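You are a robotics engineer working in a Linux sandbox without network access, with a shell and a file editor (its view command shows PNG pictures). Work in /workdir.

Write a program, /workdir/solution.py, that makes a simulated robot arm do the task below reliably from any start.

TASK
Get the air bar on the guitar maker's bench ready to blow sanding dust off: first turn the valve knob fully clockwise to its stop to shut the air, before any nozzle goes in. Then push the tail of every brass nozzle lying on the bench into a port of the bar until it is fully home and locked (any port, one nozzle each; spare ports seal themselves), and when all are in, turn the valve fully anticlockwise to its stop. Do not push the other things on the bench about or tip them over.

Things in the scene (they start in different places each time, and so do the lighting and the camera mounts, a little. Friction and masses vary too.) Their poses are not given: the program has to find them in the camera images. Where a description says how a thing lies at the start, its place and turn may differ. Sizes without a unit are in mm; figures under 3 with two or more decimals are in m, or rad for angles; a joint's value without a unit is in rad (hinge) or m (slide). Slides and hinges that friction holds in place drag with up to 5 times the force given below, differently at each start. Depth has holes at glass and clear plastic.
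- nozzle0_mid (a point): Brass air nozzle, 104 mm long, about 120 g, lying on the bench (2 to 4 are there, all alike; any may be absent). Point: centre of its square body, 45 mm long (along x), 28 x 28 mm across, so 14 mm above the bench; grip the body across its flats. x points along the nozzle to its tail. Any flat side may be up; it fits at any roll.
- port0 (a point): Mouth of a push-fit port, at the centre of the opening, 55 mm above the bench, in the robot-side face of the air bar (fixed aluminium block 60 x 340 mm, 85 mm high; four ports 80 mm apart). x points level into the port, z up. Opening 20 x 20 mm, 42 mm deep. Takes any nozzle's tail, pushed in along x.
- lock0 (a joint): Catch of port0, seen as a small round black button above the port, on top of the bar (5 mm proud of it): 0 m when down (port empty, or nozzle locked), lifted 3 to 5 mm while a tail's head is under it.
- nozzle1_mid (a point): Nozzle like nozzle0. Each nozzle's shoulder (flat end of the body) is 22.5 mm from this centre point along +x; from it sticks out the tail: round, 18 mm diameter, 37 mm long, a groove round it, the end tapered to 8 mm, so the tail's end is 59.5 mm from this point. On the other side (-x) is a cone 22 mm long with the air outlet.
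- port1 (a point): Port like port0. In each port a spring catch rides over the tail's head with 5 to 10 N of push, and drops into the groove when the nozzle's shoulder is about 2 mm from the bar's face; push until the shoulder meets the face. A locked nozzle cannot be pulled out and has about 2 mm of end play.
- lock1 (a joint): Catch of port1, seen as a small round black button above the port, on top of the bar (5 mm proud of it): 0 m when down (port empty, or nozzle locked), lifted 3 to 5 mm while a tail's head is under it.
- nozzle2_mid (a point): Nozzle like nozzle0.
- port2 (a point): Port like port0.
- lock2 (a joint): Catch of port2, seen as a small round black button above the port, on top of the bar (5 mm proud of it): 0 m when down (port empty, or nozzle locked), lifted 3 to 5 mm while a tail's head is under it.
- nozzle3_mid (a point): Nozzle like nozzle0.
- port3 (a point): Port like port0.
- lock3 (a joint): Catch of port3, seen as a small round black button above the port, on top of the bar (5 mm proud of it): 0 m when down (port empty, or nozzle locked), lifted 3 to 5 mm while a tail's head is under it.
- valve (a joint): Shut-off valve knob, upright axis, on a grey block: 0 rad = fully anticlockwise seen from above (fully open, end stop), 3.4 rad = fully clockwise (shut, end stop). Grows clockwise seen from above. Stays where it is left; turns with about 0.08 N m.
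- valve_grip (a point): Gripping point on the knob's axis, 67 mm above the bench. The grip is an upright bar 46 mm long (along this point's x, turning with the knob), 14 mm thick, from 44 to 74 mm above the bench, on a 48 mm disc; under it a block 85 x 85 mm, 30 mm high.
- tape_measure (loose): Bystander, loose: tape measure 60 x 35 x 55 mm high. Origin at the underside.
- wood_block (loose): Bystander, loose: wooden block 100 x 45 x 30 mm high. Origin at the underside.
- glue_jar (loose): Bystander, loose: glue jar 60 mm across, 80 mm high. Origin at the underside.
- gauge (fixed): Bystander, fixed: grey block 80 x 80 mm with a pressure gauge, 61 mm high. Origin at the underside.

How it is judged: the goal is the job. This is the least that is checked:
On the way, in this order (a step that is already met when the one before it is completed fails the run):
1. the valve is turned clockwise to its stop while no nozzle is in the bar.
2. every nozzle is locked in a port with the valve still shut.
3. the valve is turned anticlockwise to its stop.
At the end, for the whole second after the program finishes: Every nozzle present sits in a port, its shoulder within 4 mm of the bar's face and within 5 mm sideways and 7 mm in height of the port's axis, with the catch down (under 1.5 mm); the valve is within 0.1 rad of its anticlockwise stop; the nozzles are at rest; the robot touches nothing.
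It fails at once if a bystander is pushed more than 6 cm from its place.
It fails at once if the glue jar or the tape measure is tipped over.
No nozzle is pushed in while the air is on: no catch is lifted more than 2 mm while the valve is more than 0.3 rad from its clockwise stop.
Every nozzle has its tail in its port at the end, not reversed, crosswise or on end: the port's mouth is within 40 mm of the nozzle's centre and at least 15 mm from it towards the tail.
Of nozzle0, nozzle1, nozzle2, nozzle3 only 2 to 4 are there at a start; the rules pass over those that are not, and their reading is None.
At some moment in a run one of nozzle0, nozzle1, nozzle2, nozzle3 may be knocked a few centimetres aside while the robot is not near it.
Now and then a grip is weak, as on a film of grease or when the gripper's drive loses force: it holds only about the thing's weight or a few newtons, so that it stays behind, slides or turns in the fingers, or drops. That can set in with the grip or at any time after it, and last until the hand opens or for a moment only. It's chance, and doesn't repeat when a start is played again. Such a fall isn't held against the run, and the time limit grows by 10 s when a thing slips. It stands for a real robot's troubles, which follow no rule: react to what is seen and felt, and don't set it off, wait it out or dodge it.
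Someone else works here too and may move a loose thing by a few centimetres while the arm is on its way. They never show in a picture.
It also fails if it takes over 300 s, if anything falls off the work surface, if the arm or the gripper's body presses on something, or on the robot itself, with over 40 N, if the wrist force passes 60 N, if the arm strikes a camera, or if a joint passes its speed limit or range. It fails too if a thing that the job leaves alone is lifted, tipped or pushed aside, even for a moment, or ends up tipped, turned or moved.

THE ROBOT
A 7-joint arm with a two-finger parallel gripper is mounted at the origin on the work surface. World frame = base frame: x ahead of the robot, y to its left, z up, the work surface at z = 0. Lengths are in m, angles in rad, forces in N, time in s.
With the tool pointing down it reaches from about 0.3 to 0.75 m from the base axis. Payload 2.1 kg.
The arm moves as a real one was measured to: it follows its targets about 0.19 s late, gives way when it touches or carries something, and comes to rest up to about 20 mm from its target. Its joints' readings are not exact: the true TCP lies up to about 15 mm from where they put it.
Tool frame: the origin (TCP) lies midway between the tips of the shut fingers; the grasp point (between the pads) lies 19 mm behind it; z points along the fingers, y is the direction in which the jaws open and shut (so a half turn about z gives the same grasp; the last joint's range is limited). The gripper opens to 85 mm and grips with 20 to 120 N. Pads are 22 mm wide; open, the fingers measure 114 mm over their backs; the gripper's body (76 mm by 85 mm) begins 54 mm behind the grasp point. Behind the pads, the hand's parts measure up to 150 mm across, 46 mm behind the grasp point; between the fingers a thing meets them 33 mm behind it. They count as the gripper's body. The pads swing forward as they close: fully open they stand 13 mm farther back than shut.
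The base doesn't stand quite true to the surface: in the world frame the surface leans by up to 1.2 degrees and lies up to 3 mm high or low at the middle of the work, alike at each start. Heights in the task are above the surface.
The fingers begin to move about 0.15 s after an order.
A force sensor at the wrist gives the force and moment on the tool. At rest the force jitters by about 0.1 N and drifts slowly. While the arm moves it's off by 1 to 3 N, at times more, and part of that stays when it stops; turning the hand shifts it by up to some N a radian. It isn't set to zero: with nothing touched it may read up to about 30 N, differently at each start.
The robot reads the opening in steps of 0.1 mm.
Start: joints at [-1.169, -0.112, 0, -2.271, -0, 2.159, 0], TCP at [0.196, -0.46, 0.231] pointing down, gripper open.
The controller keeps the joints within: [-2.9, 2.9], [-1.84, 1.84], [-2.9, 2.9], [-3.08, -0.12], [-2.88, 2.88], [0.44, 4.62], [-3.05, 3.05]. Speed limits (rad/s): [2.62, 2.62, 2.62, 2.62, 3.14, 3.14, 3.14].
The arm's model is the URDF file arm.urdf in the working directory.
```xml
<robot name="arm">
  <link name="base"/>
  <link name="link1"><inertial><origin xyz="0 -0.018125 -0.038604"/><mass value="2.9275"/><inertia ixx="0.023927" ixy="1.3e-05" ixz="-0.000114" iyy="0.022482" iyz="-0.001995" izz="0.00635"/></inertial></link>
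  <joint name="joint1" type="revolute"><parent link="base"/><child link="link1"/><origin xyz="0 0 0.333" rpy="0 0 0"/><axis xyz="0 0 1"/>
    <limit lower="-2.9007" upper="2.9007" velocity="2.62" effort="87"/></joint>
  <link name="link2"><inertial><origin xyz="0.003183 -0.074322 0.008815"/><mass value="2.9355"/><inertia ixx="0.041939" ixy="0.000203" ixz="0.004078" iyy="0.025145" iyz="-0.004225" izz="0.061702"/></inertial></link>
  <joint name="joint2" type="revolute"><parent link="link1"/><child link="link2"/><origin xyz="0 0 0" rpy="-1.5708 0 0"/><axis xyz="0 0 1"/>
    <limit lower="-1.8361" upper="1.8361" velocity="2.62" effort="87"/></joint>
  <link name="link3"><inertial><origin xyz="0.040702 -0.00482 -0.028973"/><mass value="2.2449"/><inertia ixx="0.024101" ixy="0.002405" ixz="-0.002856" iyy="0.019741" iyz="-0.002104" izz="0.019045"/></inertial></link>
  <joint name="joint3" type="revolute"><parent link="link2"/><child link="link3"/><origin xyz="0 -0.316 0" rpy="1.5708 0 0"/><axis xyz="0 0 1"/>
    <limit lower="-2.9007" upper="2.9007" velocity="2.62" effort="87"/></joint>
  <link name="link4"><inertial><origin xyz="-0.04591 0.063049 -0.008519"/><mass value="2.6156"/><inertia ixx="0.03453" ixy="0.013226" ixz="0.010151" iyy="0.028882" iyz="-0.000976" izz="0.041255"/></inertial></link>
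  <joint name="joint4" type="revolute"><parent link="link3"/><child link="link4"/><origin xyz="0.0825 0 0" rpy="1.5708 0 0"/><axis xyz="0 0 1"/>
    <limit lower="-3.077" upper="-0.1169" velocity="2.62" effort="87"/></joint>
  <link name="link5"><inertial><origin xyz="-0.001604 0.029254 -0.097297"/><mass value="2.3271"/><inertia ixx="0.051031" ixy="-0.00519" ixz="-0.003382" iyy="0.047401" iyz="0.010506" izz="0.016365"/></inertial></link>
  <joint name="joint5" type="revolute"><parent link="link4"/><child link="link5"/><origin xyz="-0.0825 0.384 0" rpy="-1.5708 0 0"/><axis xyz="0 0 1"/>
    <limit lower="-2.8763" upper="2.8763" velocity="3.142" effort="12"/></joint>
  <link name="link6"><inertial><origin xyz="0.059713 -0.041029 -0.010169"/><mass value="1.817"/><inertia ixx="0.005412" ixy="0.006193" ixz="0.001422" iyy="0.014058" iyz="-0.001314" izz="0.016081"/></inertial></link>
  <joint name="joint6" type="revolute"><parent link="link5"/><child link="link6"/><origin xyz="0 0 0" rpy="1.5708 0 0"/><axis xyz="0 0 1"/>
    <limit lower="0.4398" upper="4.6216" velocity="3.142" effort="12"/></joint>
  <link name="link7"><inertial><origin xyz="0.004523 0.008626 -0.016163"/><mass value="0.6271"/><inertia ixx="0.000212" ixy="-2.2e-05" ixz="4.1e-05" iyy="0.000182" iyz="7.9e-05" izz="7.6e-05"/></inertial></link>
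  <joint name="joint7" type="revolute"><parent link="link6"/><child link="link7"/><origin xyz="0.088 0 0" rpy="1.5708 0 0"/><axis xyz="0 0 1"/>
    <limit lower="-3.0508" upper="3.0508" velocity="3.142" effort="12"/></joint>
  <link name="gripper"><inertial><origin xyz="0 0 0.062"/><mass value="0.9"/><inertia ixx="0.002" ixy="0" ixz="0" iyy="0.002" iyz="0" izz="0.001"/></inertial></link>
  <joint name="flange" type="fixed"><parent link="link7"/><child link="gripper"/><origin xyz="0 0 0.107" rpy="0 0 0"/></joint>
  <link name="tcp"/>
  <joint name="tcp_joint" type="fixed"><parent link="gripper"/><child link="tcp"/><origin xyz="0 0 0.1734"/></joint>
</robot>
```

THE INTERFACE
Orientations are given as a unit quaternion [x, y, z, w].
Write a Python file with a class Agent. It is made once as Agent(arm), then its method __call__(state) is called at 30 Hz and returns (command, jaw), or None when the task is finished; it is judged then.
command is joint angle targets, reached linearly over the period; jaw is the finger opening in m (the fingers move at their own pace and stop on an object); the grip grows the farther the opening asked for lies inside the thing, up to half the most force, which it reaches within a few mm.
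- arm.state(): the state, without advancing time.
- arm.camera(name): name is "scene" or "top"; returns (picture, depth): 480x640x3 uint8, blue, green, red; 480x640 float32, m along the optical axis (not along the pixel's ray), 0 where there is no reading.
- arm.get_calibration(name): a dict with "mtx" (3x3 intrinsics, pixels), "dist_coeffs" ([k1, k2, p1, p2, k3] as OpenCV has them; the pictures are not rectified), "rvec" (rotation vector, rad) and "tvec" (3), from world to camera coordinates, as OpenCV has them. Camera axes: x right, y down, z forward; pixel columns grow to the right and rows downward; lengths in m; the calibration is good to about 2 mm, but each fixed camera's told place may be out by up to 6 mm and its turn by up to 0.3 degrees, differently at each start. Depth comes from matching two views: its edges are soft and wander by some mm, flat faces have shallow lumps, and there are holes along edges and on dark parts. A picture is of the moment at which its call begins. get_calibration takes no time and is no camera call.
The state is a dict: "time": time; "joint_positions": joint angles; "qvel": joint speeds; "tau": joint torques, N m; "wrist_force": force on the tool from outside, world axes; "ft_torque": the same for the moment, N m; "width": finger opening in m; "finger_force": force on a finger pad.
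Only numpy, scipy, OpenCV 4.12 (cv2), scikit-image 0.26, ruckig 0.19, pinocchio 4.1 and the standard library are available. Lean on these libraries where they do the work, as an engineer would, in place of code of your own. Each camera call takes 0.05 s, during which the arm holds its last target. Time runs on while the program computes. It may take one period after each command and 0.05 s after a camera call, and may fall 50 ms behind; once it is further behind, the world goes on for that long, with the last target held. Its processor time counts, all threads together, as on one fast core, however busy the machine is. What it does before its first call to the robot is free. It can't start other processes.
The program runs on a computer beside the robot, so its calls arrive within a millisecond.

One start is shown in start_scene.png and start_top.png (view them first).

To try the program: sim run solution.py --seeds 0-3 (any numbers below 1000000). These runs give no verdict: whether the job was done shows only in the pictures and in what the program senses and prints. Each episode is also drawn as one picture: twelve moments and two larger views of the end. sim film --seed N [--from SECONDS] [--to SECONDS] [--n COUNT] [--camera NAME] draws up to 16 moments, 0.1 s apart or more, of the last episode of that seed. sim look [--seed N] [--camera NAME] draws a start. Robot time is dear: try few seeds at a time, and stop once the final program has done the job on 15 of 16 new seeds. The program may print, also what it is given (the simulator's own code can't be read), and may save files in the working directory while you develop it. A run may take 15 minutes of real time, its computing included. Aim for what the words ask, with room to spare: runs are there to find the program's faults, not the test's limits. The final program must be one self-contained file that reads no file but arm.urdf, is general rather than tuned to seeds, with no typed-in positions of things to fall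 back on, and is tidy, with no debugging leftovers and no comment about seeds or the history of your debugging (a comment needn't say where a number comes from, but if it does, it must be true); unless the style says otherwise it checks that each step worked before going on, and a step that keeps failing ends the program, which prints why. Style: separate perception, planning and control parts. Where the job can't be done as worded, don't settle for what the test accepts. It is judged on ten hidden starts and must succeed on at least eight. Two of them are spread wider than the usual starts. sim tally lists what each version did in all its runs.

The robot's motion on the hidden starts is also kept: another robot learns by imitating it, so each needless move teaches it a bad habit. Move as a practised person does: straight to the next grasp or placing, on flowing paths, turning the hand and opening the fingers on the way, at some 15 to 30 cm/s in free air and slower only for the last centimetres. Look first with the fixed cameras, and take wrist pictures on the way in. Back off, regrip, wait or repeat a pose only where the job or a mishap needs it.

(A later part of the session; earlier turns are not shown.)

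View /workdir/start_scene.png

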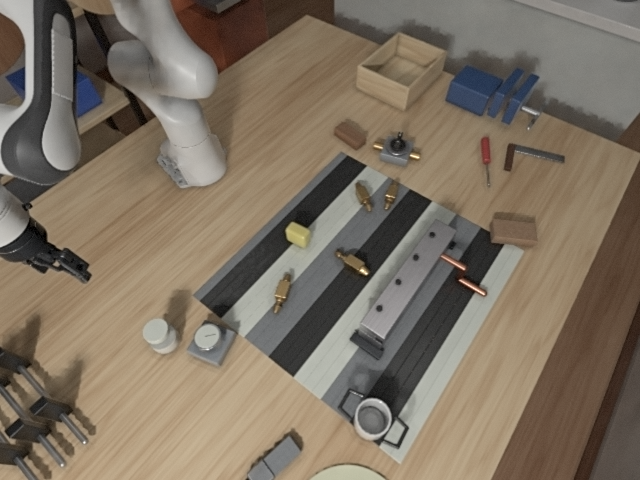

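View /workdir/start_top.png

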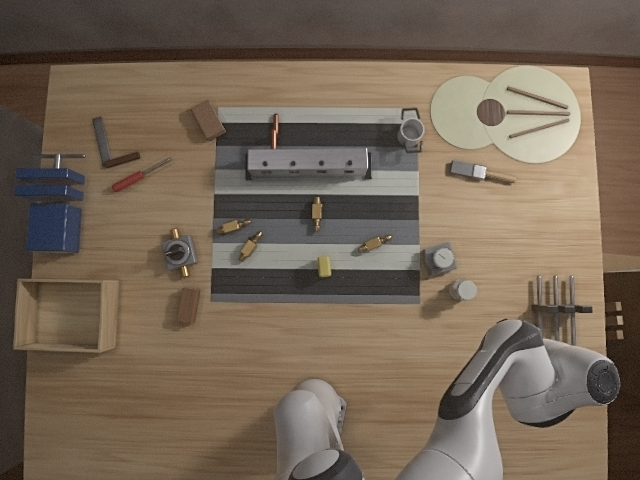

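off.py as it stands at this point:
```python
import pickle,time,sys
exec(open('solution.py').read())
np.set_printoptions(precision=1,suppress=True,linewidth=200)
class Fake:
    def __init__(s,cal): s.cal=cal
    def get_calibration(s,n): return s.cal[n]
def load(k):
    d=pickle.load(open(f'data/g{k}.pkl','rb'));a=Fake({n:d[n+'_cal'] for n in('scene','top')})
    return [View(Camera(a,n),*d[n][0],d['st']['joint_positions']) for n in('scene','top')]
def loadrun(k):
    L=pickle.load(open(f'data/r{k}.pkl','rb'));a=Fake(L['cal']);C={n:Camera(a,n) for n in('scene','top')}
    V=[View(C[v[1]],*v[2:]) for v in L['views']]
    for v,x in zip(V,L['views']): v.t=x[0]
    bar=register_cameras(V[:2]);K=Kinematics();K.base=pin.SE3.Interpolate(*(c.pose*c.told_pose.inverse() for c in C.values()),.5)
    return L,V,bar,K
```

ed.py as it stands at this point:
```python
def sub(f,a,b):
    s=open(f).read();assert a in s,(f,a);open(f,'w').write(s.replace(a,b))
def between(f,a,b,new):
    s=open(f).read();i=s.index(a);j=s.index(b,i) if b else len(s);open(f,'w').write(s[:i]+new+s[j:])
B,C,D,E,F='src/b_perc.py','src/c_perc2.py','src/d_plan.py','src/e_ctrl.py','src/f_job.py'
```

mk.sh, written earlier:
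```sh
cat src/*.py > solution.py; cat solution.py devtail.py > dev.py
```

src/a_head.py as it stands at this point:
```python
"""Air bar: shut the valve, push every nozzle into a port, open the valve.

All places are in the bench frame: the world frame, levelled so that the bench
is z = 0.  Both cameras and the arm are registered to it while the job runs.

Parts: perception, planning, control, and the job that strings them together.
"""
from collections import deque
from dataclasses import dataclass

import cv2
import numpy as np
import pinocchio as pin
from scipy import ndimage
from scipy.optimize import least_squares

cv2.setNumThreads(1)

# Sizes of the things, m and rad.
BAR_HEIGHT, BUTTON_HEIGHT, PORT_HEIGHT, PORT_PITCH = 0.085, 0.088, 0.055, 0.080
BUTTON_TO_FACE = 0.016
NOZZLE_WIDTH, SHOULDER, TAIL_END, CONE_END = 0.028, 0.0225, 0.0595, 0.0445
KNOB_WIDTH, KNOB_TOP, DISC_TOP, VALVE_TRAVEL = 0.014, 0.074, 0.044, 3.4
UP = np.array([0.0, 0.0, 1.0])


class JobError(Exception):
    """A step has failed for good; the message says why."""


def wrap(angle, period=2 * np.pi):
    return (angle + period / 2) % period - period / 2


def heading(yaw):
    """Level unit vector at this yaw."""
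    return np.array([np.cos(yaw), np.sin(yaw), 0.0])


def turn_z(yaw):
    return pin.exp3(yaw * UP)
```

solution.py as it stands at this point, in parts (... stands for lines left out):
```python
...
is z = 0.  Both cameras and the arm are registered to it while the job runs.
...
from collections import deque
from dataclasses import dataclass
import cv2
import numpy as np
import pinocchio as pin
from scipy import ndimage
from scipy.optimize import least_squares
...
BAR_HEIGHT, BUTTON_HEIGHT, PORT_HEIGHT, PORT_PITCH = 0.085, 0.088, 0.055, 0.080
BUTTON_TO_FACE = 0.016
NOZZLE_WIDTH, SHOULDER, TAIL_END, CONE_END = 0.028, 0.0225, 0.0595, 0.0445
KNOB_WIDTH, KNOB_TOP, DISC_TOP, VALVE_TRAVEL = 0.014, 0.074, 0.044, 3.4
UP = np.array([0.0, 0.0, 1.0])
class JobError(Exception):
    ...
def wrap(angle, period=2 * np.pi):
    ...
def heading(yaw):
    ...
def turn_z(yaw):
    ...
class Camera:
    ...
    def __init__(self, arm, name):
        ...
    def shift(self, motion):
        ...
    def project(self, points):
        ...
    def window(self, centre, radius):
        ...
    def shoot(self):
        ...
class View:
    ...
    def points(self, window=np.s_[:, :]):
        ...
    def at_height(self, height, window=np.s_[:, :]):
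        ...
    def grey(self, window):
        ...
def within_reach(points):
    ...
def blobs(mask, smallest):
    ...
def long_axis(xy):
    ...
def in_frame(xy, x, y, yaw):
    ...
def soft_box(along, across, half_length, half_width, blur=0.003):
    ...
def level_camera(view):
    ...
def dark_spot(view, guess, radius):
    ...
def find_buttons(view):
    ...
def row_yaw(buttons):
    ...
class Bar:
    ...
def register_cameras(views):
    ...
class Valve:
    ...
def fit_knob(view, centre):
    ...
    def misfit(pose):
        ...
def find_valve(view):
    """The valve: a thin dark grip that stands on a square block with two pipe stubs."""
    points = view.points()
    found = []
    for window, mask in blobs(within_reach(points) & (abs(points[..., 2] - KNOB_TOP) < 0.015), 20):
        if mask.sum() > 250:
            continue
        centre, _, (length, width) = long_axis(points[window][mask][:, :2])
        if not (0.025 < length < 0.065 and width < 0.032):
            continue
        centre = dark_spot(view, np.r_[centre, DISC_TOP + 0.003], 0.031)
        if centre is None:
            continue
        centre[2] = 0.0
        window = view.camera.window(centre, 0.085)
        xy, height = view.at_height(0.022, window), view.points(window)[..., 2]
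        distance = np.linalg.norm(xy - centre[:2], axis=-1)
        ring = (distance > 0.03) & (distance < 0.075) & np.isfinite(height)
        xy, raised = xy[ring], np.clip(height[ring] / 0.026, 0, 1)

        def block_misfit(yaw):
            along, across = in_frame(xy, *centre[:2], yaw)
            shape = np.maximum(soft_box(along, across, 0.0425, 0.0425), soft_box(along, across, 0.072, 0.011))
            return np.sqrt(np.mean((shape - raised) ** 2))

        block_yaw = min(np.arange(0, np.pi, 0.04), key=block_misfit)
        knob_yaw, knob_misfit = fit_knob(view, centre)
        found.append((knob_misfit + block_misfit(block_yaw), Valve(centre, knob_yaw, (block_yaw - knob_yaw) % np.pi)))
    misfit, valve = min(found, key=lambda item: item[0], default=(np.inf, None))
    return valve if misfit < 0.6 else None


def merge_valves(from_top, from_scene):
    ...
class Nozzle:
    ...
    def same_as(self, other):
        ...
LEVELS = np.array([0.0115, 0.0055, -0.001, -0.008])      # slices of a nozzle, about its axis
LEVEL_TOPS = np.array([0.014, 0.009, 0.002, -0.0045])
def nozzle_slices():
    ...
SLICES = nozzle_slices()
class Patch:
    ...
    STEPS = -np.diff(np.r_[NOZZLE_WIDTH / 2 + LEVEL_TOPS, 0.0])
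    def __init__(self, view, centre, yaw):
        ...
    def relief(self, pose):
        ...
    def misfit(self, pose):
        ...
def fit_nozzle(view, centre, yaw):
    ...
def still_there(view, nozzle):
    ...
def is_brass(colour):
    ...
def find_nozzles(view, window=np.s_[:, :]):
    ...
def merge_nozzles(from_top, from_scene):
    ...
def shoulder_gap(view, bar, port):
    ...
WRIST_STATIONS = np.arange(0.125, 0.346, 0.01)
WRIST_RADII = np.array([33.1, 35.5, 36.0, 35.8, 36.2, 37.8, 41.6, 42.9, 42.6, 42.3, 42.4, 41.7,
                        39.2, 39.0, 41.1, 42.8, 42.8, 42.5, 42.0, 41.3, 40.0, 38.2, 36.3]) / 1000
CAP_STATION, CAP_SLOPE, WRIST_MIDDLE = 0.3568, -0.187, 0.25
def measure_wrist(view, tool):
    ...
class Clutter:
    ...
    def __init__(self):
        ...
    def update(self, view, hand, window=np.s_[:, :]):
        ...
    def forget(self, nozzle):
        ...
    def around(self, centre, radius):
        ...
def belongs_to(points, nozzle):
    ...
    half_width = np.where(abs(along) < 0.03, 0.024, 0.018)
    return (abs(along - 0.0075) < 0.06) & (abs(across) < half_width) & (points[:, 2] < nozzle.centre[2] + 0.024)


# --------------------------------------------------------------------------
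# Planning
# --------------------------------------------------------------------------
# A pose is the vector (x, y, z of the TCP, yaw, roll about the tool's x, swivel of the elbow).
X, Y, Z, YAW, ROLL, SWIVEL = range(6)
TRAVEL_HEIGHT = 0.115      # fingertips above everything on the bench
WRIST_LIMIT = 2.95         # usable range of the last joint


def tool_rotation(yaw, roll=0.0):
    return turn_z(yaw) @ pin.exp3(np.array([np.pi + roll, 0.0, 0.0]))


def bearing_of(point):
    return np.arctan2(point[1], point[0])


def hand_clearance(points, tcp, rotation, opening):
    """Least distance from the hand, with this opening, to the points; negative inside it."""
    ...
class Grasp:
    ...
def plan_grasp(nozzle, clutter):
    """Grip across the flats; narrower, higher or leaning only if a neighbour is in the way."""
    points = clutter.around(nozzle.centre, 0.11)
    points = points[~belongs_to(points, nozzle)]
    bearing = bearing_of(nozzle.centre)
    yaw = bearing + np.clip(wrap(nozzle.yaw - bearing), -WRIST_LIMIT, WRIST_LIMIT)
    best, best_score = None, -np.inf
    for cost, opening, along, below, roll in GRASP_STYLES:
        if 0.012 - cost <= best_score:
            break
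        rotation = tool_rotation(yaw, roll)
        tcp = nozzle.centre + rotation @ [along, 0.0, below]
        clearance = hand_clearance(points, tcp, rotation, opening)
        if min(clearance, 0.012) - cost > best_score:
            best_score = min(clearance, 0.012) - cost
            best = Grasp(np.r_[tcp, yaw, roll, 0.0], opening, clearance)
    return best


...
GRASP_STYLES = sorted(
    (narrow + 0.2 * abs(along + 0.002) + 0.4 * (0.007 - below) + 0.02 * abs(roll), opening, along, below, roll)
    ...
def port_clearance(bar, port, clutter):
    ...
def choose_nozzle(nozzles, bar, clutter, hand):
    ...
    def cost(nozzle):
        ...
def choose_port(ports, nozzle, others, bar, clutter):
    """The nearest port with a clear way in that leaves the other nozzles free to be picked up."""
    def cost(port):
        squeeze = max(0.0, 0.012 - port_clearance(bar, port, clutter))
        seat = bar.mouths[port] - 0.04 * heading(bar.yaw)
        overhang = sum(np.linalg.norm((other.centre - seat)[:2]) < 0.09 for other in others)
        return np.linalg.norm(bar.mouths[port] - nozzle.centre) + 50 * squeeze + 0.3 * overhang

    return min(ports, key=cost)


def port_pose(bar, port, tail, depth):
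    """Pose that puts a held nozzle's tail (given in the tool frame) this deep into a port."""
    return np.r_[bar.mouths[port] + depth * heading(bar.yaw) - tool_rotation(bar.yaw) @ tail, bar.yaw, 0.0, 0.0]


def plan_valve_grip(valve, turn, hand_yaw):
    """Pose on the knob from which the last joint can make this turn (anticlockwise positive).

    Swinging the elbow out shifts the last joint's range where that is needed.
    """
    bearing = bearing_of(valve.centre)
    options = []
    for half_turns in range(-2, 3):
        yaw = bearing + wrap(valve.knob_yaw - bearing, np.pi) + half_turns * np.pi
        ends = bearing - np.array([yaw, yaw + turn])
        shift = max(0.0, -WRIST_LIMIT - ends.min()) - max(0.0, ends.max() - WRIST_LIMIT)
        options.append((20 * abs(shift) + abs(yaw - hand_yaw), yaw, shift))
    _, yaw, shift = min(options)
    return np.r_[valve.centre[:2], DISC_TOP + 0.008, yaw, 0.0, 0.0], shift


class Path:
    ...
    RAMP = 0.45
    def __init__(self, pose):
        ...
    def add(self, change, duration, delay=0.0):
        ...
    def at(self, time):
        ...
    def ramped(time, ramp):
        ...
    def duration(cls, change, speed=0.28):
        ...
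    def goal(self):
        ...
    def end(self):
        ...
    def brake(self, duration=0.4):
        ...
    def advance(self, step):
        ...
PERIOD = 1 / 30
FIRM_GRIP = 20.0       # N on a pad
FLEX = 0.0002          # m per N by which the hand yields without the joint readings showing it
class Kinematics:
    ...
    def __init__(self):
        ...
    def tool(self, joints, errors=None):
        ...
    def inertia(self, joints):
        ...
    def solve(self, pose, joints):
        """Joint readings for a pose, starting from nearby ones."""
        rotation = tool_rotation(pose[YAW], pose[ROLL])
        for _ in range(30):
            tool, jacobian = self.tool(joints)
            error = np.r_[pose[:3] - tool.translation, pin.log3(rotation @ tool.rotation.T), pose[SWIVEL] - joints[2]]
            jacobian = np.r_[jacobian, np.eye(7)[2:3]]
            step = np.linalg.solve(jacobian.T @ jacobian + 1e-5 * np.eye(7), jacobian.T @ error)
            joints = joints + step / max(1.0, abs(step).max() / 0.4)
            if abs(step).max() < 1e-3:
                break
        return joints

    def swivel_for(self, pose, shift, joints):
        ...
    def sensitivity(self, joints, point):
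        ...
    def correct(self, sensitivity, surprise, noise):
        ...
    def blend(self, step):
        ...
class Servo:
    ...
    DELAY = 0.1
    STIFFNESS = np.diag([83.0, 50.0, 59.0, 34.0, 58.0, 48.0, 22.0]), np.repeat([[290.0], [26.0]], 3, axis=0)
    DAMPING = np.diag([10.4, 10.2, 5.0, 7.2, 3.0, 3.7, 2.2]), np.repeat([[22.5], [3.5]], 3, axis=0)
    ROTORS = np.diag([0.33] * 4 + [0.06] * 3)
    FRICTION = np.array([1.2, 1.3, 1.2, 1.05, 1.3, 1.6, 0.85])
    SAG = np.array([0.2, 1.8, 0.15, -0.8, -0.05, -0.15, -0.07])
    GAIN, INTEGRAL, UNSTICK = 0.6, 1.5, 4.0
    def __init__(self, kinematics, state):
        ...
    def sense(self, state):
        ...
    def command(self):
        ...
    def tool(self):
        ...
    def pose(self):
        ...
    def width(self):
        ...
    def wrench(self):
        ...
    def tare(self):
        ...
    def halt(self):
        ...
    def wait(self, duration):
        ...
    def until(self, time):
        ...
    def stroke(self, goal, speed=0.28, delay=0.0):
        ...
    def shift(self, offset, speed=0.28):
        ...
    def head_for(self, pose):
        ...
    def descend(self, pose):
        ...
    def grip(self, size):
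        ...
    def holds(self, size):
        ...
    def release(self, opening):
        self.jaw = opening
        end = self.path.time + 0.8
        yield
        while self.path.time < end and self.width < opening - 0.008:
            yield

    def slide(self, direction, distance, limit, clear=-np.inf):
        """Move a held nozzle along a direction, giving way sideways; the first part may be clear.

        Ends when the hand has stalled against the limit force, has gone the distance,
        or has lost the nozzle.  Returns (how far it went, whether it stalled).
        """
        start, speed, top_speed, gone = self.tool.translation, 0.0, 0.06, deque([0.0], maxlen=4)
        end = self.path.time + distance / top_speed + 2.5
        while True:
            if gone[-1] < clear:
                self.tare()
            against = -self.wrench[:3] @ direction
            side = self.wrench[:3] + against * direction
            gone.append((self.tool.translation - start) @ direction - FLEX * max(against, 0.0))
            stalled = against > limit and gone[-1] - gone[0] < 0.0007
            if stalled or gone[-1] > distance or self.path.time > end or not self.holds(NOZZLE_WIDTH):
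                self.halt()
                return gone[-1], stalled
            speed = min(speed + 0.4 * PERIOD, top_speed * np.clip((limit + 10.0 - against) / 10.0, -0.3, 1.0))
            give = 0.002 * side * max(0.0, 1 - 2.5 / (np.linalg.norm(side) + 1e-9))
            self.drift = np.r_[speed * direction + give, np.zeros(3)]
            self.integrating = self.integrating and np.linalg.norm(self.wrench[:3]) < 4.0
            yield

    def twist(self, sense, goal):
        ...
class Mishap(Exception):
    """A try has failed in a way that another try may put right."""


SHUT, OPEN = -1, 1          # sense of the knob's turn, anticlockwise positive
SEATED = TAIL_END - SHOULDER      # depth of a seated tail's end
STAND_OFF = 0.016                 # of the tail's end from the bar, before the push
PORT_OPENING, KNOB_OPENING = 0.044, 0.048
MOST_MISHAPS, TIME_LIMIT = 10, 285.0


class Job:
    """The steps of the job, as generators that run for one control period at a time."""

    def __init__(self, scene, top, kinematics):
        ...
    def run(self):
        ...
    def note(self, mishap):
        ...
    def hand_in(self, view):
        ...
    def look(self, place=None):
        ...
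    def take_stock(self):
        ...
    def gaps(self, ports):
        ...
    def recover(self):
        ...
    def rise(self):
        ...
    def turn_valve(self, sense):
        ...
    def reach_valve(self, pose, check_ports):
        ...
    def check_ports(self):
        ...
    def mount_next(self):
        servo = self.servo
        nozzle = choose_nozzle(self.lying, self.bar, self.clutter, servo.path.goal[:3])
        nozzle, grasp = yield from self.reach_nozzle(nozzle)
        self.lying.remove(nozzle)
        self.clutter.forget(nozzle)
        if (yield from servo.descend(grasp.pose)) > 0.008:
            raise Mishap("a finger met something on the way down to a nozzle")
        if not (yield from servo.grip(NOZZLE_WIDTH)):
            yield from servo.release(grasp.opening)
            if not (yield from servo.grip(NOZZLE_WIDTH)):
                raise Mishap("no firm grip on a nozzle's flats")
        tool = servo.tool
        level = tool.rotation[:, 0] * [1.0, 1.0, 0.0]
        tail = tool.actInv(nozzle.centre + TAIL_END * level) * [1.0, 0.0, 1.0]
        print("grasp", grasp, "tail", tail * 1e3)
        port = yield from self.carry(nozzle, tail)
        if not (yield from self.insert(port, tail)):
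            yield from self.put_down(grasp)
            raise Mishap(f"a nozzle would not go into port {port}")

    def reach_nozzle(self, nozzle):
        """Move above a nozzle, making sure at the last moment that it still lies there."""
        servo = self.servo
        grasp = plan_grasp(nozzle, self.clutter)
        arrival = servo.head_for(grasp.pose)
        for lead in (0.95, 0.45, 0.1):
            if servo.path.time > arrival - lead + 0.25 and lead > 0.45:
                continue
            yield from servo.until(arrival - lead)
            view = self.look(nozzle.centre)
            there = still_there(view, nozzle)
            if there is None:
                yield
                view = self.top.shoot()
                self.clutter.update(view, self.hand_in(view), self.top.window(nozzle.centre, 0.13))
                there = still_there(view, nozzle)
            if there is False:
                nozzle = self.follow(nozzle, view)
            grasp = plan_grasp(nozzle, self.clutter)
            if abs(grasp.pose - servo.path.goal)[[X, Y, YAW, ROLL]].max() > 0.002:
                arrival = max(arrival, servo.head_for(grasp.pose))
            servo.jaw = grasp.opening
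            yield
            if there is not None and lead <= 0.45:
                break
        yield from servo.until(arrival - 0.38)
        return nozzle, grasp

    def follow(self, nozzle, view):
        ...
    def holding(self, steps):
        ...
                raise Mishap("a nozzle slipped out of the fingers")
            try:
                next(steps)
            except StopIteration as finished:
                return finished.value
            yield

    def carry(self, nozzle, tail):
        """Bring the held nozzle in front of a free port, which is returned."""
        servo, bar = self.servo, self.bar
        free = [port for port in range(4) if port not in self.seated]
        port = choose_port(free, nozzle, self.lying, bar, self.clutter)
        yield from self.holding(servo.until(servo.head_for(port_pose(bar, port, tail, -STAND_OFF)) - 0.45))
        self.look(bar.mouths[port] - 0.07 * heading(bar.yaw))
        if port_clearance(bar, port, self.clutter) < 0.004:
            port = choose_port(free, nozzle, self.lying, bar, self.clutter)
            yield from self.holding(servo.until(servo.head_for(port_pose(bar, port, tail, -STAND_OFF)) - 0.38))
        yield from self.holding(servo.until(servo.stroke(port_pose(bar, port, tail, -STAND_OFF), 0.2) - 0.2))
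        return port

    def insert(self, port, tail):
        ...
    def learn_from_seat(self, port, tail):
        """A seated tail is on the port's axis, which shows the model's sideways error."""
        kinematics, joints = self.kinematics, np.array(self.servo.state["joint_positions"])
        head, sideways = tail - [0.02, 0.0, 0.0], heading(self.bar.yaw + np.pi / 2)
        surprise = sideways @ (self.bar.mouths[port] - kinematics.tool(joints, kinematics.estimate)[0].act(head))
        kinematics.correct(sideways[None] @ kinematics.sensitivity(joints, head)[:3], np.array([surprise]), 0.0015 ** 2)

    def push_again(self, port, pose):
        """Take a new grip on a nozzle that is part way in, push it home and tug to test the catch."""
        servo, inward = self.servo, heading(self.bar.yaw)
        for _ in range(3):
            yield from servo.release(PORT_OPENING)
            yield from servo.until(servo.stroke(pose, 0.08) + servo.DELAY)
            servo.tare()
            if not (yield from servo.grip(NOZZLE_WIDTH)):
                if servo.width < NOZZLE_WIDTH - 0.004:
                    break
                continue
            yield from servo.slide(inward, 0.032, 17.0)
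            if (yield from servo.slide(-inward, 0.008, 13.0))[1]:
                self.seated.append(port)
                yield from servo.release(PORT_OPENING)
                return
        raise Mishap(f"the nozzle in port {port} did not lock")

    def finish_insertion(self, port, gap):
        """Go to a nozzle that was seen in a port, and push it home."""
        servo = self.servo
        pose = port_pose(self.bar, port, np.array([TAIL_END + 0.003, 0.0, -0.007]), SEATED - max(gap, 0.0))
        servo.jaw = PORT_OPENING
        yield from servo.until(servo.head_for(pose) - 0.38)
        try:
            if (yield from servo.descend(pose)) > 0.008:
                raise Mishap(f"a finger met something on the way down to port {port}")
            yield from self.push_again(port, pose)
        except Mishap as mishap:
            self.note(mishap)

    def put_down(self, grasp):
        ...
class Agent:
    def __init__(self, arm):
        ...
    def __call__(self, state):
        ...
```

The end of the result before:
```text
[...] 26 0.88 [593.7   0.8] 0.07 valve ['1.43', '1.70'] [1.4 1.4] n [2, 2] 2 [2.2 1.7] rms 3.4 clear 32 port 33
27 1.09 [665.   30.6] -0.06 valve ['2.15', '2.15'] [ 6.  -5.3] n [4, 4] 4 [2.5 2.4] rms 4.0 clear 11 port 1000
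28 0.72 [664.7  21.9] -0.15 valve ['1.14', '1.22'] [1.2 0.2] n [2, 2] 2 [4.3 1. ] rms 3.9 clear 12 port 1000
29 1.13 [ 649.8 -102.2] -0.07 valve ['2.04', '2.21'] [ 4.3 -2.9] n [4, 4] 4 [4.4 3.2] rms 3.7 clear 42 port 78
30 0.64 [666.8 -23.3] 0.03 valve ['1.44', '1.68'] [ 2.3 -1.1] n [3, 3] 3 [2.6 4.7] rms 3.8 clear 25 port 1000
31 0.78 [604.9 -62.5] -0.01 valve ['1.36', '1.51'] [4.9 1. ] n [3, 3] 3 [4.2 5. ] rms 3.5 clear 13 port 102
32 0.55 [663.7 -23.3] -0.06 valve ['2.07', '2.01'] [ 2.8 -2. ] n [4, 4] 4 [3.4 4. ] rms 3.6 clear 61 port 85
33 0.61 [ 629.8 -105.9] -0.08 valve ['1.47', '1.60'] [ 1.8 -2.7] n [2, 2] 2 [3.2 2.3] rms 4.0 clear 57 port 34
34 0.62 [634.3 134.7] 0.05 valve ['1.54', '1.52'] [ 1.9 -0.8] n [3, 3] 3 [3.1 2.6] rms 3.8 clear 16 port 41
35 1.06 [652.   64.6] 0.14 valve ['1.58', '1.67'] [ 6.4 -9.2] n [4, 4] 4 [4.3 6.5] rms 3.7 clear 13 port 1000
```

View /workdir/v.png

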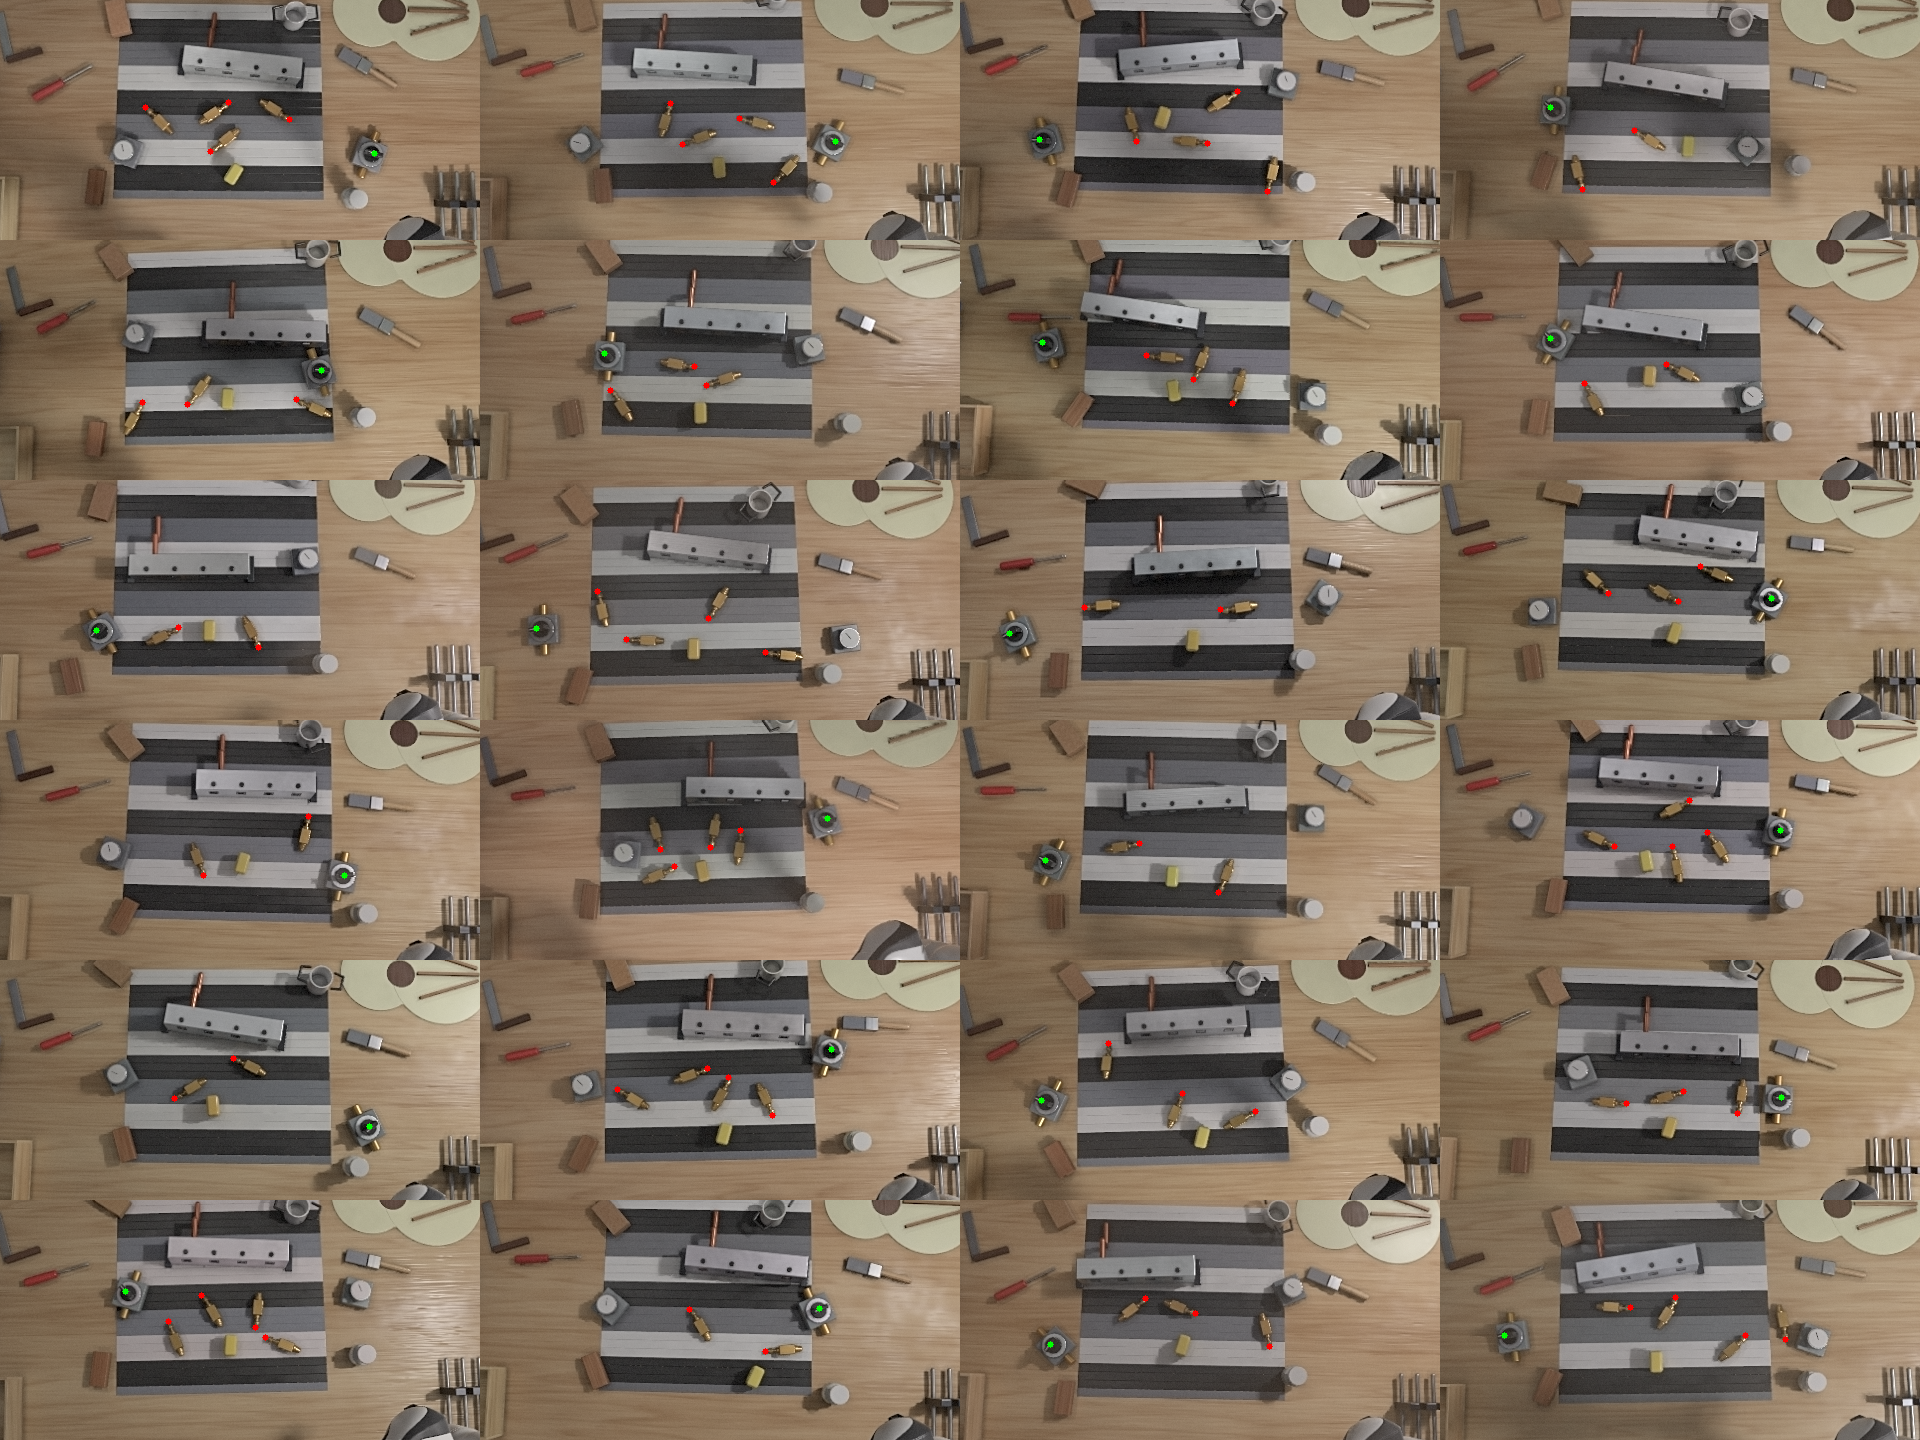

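```bash
cd /workdir; cat > t6.py <<'E'
from off import *
import off
R={}
_ls=off.least_squares
def ls(*a,**k):
    off.last=_ls(*a,**k);return off.last
off.least_squares=ls
for k in range(36):
    vs=load(k);register_cameras(vs);c=[find_valve(v).centre for v in vs]
    for h in (.038,.042,.047):
        d=[dark_spot(v,x+h*UP,.031) for v,x in zip(vs,c)];R.setdefault(h,[]).append((d[0]-d[1])[:2])
        if h==.042:top=d[1][:2]
    f=[]
    for v,x in zip(vs,c): fit_knob(v,x);f.append(off.last.x[:2])
    R.setdefault('knob',[]).append(f[0]-f[1]);R.setdefault('knobmean-topdark',[]).append((f[0]+f[1])/2-top)
for k,v in R.items():print(k,np.mean(v,0)*1e3,np.std(v,0)*1e3)
E
python3 t6.py; grep -n "np.r_\[.*\(0.0\|zeros\)" src/d_plan.py src/e_ctrl.py src/f_job.py; grep -n "zeros(6)\|SWIVEL" src/*.py
```

```text
0.038 [-0.4  1.9] [2.  2.8]
0.042 [ 1.5 -0.1] [2.  2.7]
0.047 [ 3.8 -2.5] [2.  2.6]
knob [ 2.1 -1.2] [2.4 2.5]
knobmean-topdark [ 1.6 -2.8] [1.6 2.3]
src/d_plan.py:52:            best = Grasp(np.r_[tcp, yaw, roll, 0.0], opening, clearance)
src/d_plan.py:97:    return np.r_[bar.mouths[port] + depth * heading(bar.yaw) - tool_rotation(bar.yaw) @ tail, bar.yaw, 0.0, 0.0]
src/d_plan.py:113:    return np.r_[valve.centre[:2], DISC_TOP + 0.008, yaw, 0.0, 0.0], shift
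src/e_ctrl.py:52:            joints = self.solve(np.r_[pose[:3], bearing_of(pose), 0.0, swivel], joints)
src/e_ctrl.py:94:        self.path = Path(np.r_[tool.translation, bearing_of(tool.rotation[:, 0]), 0.0, 0.0])
src/e_ctrl.py:174:        return self.stroke(self.path.goal + np.r_[offset, np.zeros(3)], speed)
src/e_ctrl.py:185:        end = self.stroke(pose + np.r_[0.012 * UP, np.zeros(3)], 0.2)
src/e_ctrl.py:236:            self.drift = np.r_[speed * direction + give, np.zeros(3)]
src/e_ctrl.py:256:            self.drift = np.r_[2.0 * (self.pose - reference)[:2], 0.0, sense * speed, 0.0, 0.0]
src/f_job.py:101:                yield from servo.until(servo.head_for(np.r_[0.42 * heading(aside), aside, 0.0, 0.0]))
src/f_job.py:268:                aim = port_pose(bar, port, tail, -0.008) + np.r_[offset[0] * sideways + offset[1] * UP, np.zeros(3)]
src/f_job.py:331:        yield from self.servo.descend(grasp.pose + np.r_[0.002 * UP, np.zeros(3)])
src/d_plan.py:5:X, Y, Z, YAW, ROLL, SWIVEL = range(6)
src/d_plan.py:144:        cruise = max(np.linalg.norm(change[:3]) / speed, abs(change[YAW]) / 1.9, abs(change[SWIVEL]) / 0.7)
src/e_ctrl.py:39:            error = np.r_[pose[:3] - tool.translation, pin.log3(rotation @ tool.rotation.T), pose[SWIVEL] - joints[2]]
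src/e_ctrl.py:95:        self.drift = np.zeros(6)         # velocity on top of the path, for contact moves
src/e_ctrl.py:99:        self.recent, self.zero = deque(maxlen=5), np.zeros(6)
src/e_ctrl.py:155:        self.drift, self.integrating = np.zeros(6), True
src/f_job.py:125:                yield from servo.until(servo.stroke(np.r_[pose[:SWIVEL], servo.path.goal[SWIVEL]]) + servo.DELAY)
src/f_job.py:127:                pose[SWIVEL] = self.kinematics.swivel_for(pose, shift, servo.reference) if shift else 0.0
```

```bash
cd /workdir; python3 - <<'X'
from ed import *
sub(B,"np.r_[centre, DISC_TOP + 0.003]","np.r_[centre, DISC_TOP - 0.004]")
between(D,"# A pose is the vector","def bearing_of",'''# A pose is a vector: the TCP's place, the tool's angles from pointing down, the elbow's swivel.
X, Y, Z, YAW, PITCH, ROLL, SWIVEL = range(7)
TRAVEL_HEIGHT = 0.115      # fingertips above everything on the bench
WRIST_LIMIT = 2.95         # usable range of the last joint
STEEP_ENTRY = 0.28         # pitch at which a nozzle passes over a thing in front of its port


def make_pose(place=(0.0, 0.0, 0.0), yaw=0.0, pitch=0.0, roll=0.0, swivel=0.0):
    return np.r_[place, yaw, pitch, roll, swivel]


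def tool_rotation(yaw, pitch=0.0, roll=0.0):
    return pin.rpy.rpyToMatrix(np.pi + roll, float(pitch), float(yaw))


''')
sub(D,"tool_rotation(yaw, roll)\n","tool_rotation(yaw, roll=roll)\n")
sub(D,"np.r_[tcp, yaw, roll, 0.0]","make_pose(tcp, yaw, roll=roll)")
between(D,"def port_pose","def plan_valve_grip",'''def port_pose(bar, port, head, depth, pitch=0.0):
    """Pose that puts a held nozzle's tail this deep into a port; `head` is in the tool frame."""
    place = bar.mouths[port] + (depth - HEAD_TO_END) * heading(bar.yaw)
    return make_pose(place - tool_rotation(bar.yaw, pitch) @ head, bar.yaw, pitch)


''')
sub('src/a_head.py',"KNOB_WIDTH,","HEAD_TO_END = 0.014       # from the widest part of the tail's head to the tail's end\nKNOB_WIDTH,")
sub(D,"np.r_[valve.centre[:2], DISC_TOP + 0.008, yaw, 0.0, 0.0]","make_pose(valve.centre + (DISC_TOP + 0.008) * UP, yaw)")
sub(D,"abs(change[YAW]) / 1.9, abs(change[SWIVEL]) / 0.7)","abs(change[YAW]) / 1.9, abs(change[PITCH:]).max() / 0.8)")
sub(E,"tool_rotation(pose[YAW], pose[ROLL])","tool_rotation(*pose[YAW:SWIVEL])")
sub(E,"np.r_[pose[:3], bearing_of(pose), 0.0, swivel]","make_pose(pose[:3], bearing_of(pose), swivel=swivel)")
sub(E,"np.r_[tool.translation, bearing_of(tool.rotation[:, 0]), 0.0, 0.0]","make_pose(tool.translation, bearing_of(tool.rotation[:, 0]))")
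sub(E,"np.r_[offset, np.zeros(3)]","make_pose(offset)")
sub(E,"np.r_[0.012 * UP, np.zeros(3)]","make_pose(0.012 * UP)")
sub(E,"np.r_[speed * direction + give, np.zeros(3)]","make_pose(speed * direction + give)")
sub(E,"np.r_[2.0 * (self.pose - reference)[:2], 0.0, sense * speed, 0.0, 0.0]","make_pose((self.pose - reference)[:3] * [2.0, 2.0, 0.0], sense * speed)")
sub(E,"self.drift = np.zeros(6)  ","self.drift = make_pose()  ")
sub(E,"self.integrating = np.zeros(6), True","self.integrating = make_pose(), True")
sub(E,"def slide(self, direction,","def slide(self, head, direction,")
sub(E,"= self.tool.translation, 0.0, 0.06","= self.tool.act(head), 0.0, 0.06")
sub(E,"(self.tool.translation - start)","(self.tool.act(head) - start)")
sub(F,"np.r_[0.42 * heading(aside), aside, 0.0, 0.0]","make_pose(0.42 * heading(aside), aside)")
sub(F,"np.r_[0.002 * UP, np.zeros(3)]","make_pose(0.002 * UP)")
sub(F,"[[X, Y, YAW, ROLL]]","[[X, Y, YAW, ROLL]]")
between(F,"        tool = servo.tool\n        level","    def reach_nozzle",'''        tool = servo.tool
        level = tool.rotation[:, 0] * [1.0, 1.0, 0.0]
        head = tool.actInv(nozzle.centre + (TAIL_END - HEAD_TO_END) * level) * [1.0, 0.0, 1.0]
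        print("grasp", grasp.pose, grasp.opening, grasp.clearance, "head", head * 1e3)
        port, pitch = yield from self.carry(nozzle, head)
        if not (yield from self.insert(port, pitch, head)):
            yield from self.put_down(grasp)
            raise Mishap(f"a nozzle would not go into port {port}")

''')
between(F,"    def carry(","    def push_again",'''    def carry(self, nozzle, head):
        """Bring the held nozzle in front of a free port; returns the port and the entry's pitch."""
        servo, bar = self.servo, self.bar
        free = [port for port in range(4) if port not in self.seated]
        port, pitch = choose_port(free, nozzle, self.lying, bar, self.clutter)
        arrival = servo.head_for(port_pose(bar, port, head, -STAND_OFF, pitch))
        yield from self.holding(servo.until(arrival - 0.45))
        self.look(bar.mouths[port] - 0.07 * heading(bar.yaw))
        if not pitch and port_clearance(bar, port, self.clutter) < 0.004:
            port, pitch = choose_port(free, nozzle, self.lying, bar, self.clutter)
            arrival = servo.head_for(port_pose(bar, port, head, -STAND_OFF, pitch))
            yield from self.holding(servo.until(arrival - 0.38))
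        arrival = servo.stroke(port_pose(bar, port, head, -STAND_OFF, pitch), 0.2)
        yield from self.holding(servo.until(arrival - 0.2))
        return port, pitch

    def insert(self, port, pitch, head):
        """Push the held nozzle home and let go of it; returns False, still holding it, if it won't go."""
        servo, bar = self.servo, self.bar
        inward, sideways = heading(bar.yaw), heading(bar.yaw + np.pi / 2)
        ready = port_pose(bar, port, head, -STAND_OFF, pitch)
        for aside, above in SEARCH:
            if aside or above:
                aim = ready + make_pose(aside * sideways + above * UP)
                yield from self.holding(servo.until(servo.stroke(aim, 0.08)))
            if pitch:                        # level out once the head is inside
                servo.path.add(port_pose(bar, port, head, -STAND_OFF) - ready, 0.45, delay=0.4)
            start = (servo.tool.act(head) - bar.mouths[port]) @ inward + HEAD_TO_END
            gone, stalled = yield from servo.slide(head, inward, SEATED + 0.008 - start, PUSH, clear=-start - 0.009)
            depth = start + gone
            print("pushed", port, pitch, stalled, depth, servo.wrench[:3], turn_z(-bar.yaw) @ (servo.tool.act(head) - bar.mouths[port]) * 1e3)
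            if not stalled:
                self.note("a nozzle slipped in the fingers on its way in")
                yield from self.push_again(port, port_pose(bar, port, head, SEATED - 0.012))
                return True
            if depth > SEATED - 0.006:
                self.learn_from_seat(port, head)
            elif not (yield from servo.slide(head, -inward, max(depth, 0.0) + 0.004, TUG))[1]:
                continue
            self.seated.append(port)
            yield from servo.release(PORT_OPENING)
            return True
        yield from servo.until(servo.stroke(ready, 0.08))
        return False

    def learn_from_seat(self, port, head):
        """A seated tail is on the port's axis, which shows the model's sideways error."""
        kinematics, joints = self.kinematics, np.array(self.servo.state["joint_positions"])
        sideways = heading(self.bar.yaw + np.pi / 2)[None]
        surprise = sideways @ (self.bar.mouths[port] - kinematics.tool(joints, kinematics.estimate)[0].act(head))
        kinematics.correct(sideways @ kinematics.sensitivity(joints, head)[:3], surprise, 0.0015 ** 2)

''')
sub(F,"servo.slide(inward, 0.032, 17.0)","servo.slide(USUAL_HEAD, inward, 0.032, PUSH)")
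sub(F,"servo.slide(-inward, 0.008, 13.0)","servo.slide(USUAL_HEAD, -inward, 0.008, TUG)")
sub(F,"np.array([TAIL_END + 0.003, 0.0, -0.007])","USUAL_HEAD")
sub(F,"PORT_OPENING, KNOB_OPENING =","""USUAL_HEAD = np.array([TAIL_END - HEAD_TO_END + 0.002, 0.0, -0.007])      # in the tool frame
PUSH, TUG = 17.0, 13.0            # N, both more than the catch gives way to
SEARCH = (0, 0), (0, 0.006), (0.006, 0), (0, -0.006), (-0.006, 0)         # aims: aside, above
PORT_OPENING, KNOB_OPENING =""")
sub(D,'''that leaves the other nozzles free to be picked up."""''','''that leaves the other nozzles free, and the pitch to enter at."""''')
sub(D,"    return min(ports, key=cost)\n","    best = min(ports, key=cost)\n    return best, STEEP_ENTRY if port_clearance(bar, best, clutter) < 0.006 else 0.0\n")
X
sh mk.sh; sim run dev.py --seeds 14-17 | grep -v " wrist "
```

```text
seed 14: ran (45.1 s, 0.47 s of it while the program computed)
  peaks (forces smoothed over 0.04 s; joint_speed as a share of its limit): {'wrist_N': 23.59, 'joint_speed': 0.75}
  printed:
    6.57 valve [0.428 0.4   0.052 1.618 0.    0.    0.   ] 0 True 1.537 -1.532 0.013
    8.50 still 0.997 0.003964
    8.98 still 0.997 0.004022
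    10.40 grasp [ 0.553 -0.113  0.007 -1.002  0.     0.     0.   ] 0.056 0.038 head [47.296  0.    -5.926]
    13.35 pushed 0 0 True 0.03218 [-17.632  -0.753   8.146] [21.701 -0.414  3.024]
    14.22 still 1 0.003191
    14.73 still 0.7192 0.003706
    16.15 grasp [ 0.436 -0.019  0.007 -1.638  0.     0.     0.   ] 0.056 0.04454 head [48.682  0.    -5.922]
    19.47 pushed 1 0 True 0.03362 [-18.506  -0.99    9.341] [23.322  0.033 -0.345]
    21.40 still 0.7098 0.00373
    22.82 grasp [ 0.491  0.147  0.007 -2.659  0.     0.     0.   ] 0.056 0.01803 head [48.613 -0.    -5.547]
    26.83 pushed 3 0 True 0.04065 [-17.159  -1.303   5.999] [30.087  1.295 -0.421]
    28.63 still 0.994 0.002632
    29.12 still 0.997 0.00344
    30.47 grasp [ 0.355 -0.272  0.007 -3.345  0.     0.15   0.   ] 0.048 0.01021 head [47.165  0.    -5.263]
    34.12 pushed 2 0.28 True 0.003053 [-18.21    0.005   2.87 ] [-7.331  1.793 -6.098]
    36.75 pushed 2 0.28 True 0.0358 [-17.218  -1.289   1.337] [25.252  3.207 -2.799]
    38.67 gap top 0 -0.006402
    38.67 gap top 1 -0.004917
    38.67 gap top 3 0.000168
    38.67 gap top 2 -0.0008956
    42.62 valve [0.428 0.4   0.052 0.086 0.    0.    0.   ] 0 True 3.4 3.415 0.01277
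    43.75 Done: all nozzles are locked in and the air is on.
    log 7 [ 3.484  4.663 10.308 -5.378 25.256 -2.356  9.186 -3.337  2.195  2.055]
seed 15: ran (30.46 s, 0.34 s of it while the program computed)
  peaks (forces smoothed over 0.04 s; joint_speed as a share of its limit): {'wrist_N': 23.76, 'joint_speed': 0.69}
  printed:
    6.42 valve [0.537 0.339 0.052 1.095 0.    0.    0.   ] 0 True 1.415 -1.43 0.01288
    8.43 still 1 0.004646
    8.94 still 1 0.003881
    10.36 grasp [0.361 0.264 0.007 3.429 0.    0.    0.   ] 0.056 0.02745 head [48.841  0.    -5.984]
    14.64 pushed 3 0 False 0.04672 [-2.313 -0.278  1.466] [33.173  0.091  0.913]
    14.64 Mishap: a nozzle slipped in the fingers on its way in.
    17.54 still 1 0.004523
    18.02 still 1 0.005059
    19.44 grasp [0.447 0.044 0.007 1.064 0.    0.    0.   ] 0.056 0.05719 head [46.584 -0.    -5.574]
    22.56 pushed 2 0 True 0.03582 [-19.957   2.568  11.209] [25.846  0.091 -0.982]
    24.04 gap top 3 -0.001595
    24.04 gap top 2 0.0002925
    28.02 valve [ 0.537  0.339  0.052 -0.335  0.     0.     0.   ] 0 True 3.4 3.432 0.01288
    29.16 Done: all nozzles are locked in and the air is on.
    log 4 [ 3.894  3.967  8.311 -5.47  28.502  6.139 -2.55   0.057 -1.343  0.528]
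seed 16: ran (34.48 s, 0.1 s of it while the program computed)
  peaks (forces smoothed over 0.04 s; joint_speed as a share of its limit): {'wrist_N': 22.72, 'joint_speed': 0.73}; upsets: ['nozzle0 was moved 20 mm at 13.6 s']
  printed:
    4.48 valve [ 0.493 -0.269  0.052 -1.653  0.     0.     0.   ] 0 True 1.467 -1.514 0.01288
    6.75 still 0.7947 0.003667
    7.27 still 0.9472 0.00411
    8.58 grasp [ 0.383 -0.26   0.007  1.097  0.     0.     0.   ] 0.042 0.01074 head [46.868 -0.    -5.85 ]
    11.67 pushed 1 0 True 0.03698 [-19.108   1.446   9.215] [26.811 -0.535 -1.623]
    13.47 still 0.9492 0.004314
    14.88 grasp [0.455 0.081 0.007 2.476 0.    0.    0.   ] 0.056 0.01302 head [47.484 -0.    -5.528]
    18.73 pushed 2 0 True 0.03854 [-20.028   0.962  10.484] [28.554  0.327 -1.427]
    20.67 still 0.9419 0.01063
    20.67 followed Nozzle(centre=([0.362, 0.285, 0.014]), yaw=(-0.5432262945727651), misfit=(0.0036080831596350935)) Nozzle(centre=([0.38 , 0.283, 0.014]), yaw=(-0.5019190275624776), misfit=(0.003468386922159602))
    22.08 grasp [ 0.378  0.284  0.007 -0.502  0.     0.     0.   ] 0.056 0.03937 head [46.983  0.    -6.073]
    25.50 pushed 3 0 True 0.03036 [-17.728   0.081   7.978] [19.906 -0.068 -1.406]
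    27.95 gap top 3 -0.00362
    27.95 gap scene 1 -0.005287
    27.95 gap scene 2 -0.003322
    32.05 valve [ 0.493 -0.269  0.052 -3.167  0.     0.     0.   ] 0 True 3.4 3.454 0.013
    33.18 Done: all nozzles are locked in and the air is on.
    log 6 [ 5.944  5.973  1.86  -5.111 23.659 -4.088  2.867  0.157  0.994 -2.152]
seed 17: ran (34.47 s, 0.25 s of it while the program computed)
  peaks (forces smoothed over 0.04 s; joint_speed as a share of its limit): {'wrist_N': 24.09, 'joint_speed': 0.73}
  printed:
    6.07 valve [0.517 0.298 0.052 0.994 0.    0.    0.   ] 0 True 1.294 -1.302 0.01288
    6.83 still 1 0.002936
    7.35 still 1 0.004082
    8.77 grasp [ 0.499  0.104  0.007 -1.714  0.     0.     0.   ] 0.056 0.02709 head [47.709  0.    -5.464]
    12.08 pushed 3 0 True 0.0342 [-19.331   0.082  10.947] [24.066 -1.121 -1.123]
    13.12 still 0.9964 0.004384
    13.60 still 0.9964 0.003729
    15.02 grasp [ 0.459 -0.052  0.007  1.944  0.     0.     0.   ] 0.056 0.06631 head [48.039 -0.    -5.596]
    18.57 pushed 1 0 True 0.04074 [-17.161   1.013   8.788] [30.176  0.318 -1.022]
    20.43 still 0.452 0.006601
    21.85 grasp [0.366 0.25  0.007 0.59  0.    0.    0.   ] 0.056 0.07786 head [46.056  0.    -5.546]
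    25.30 pushed 2 0 True 0.03315 [-17.912   0.83    9.227] [22.734  0.06  -1.382]
    26.85 gap top 3 -0.0006063
    26.85 gap top 1 -0.001409
    26.85 gap top 2 -0.0025
    29.87 valve [ 0.517  0.298  0.052 -0.308  0.     0.     0.   ] 0 True 3.4 2.749 0.01288
    30.17 The knob is not surely at its stop; taking a new grip.
    32.03 valve [0.517 0.298 0.052 2.441 0.    0.    0.   ] 0 True 0.6506 0.6587 0.01288
    33.17 Done: all nozzles are locked in and the air is on.
    log 5 [ 4.917  4.811  9.772 -4.465 21.523 -1.228 -3.176 -1.813  0.676  0.005]
seed 14 drawn, picture: /workdir/pics/film_46_14.png
seed 15 drawn, picture: /workdir/pics/film_46_15.png
seed 16 drawn, picture: /workdir/pics/film_46_16.png
seed 17 drawn, picture: /workdir/pics/film_46_17.png
4 run
```

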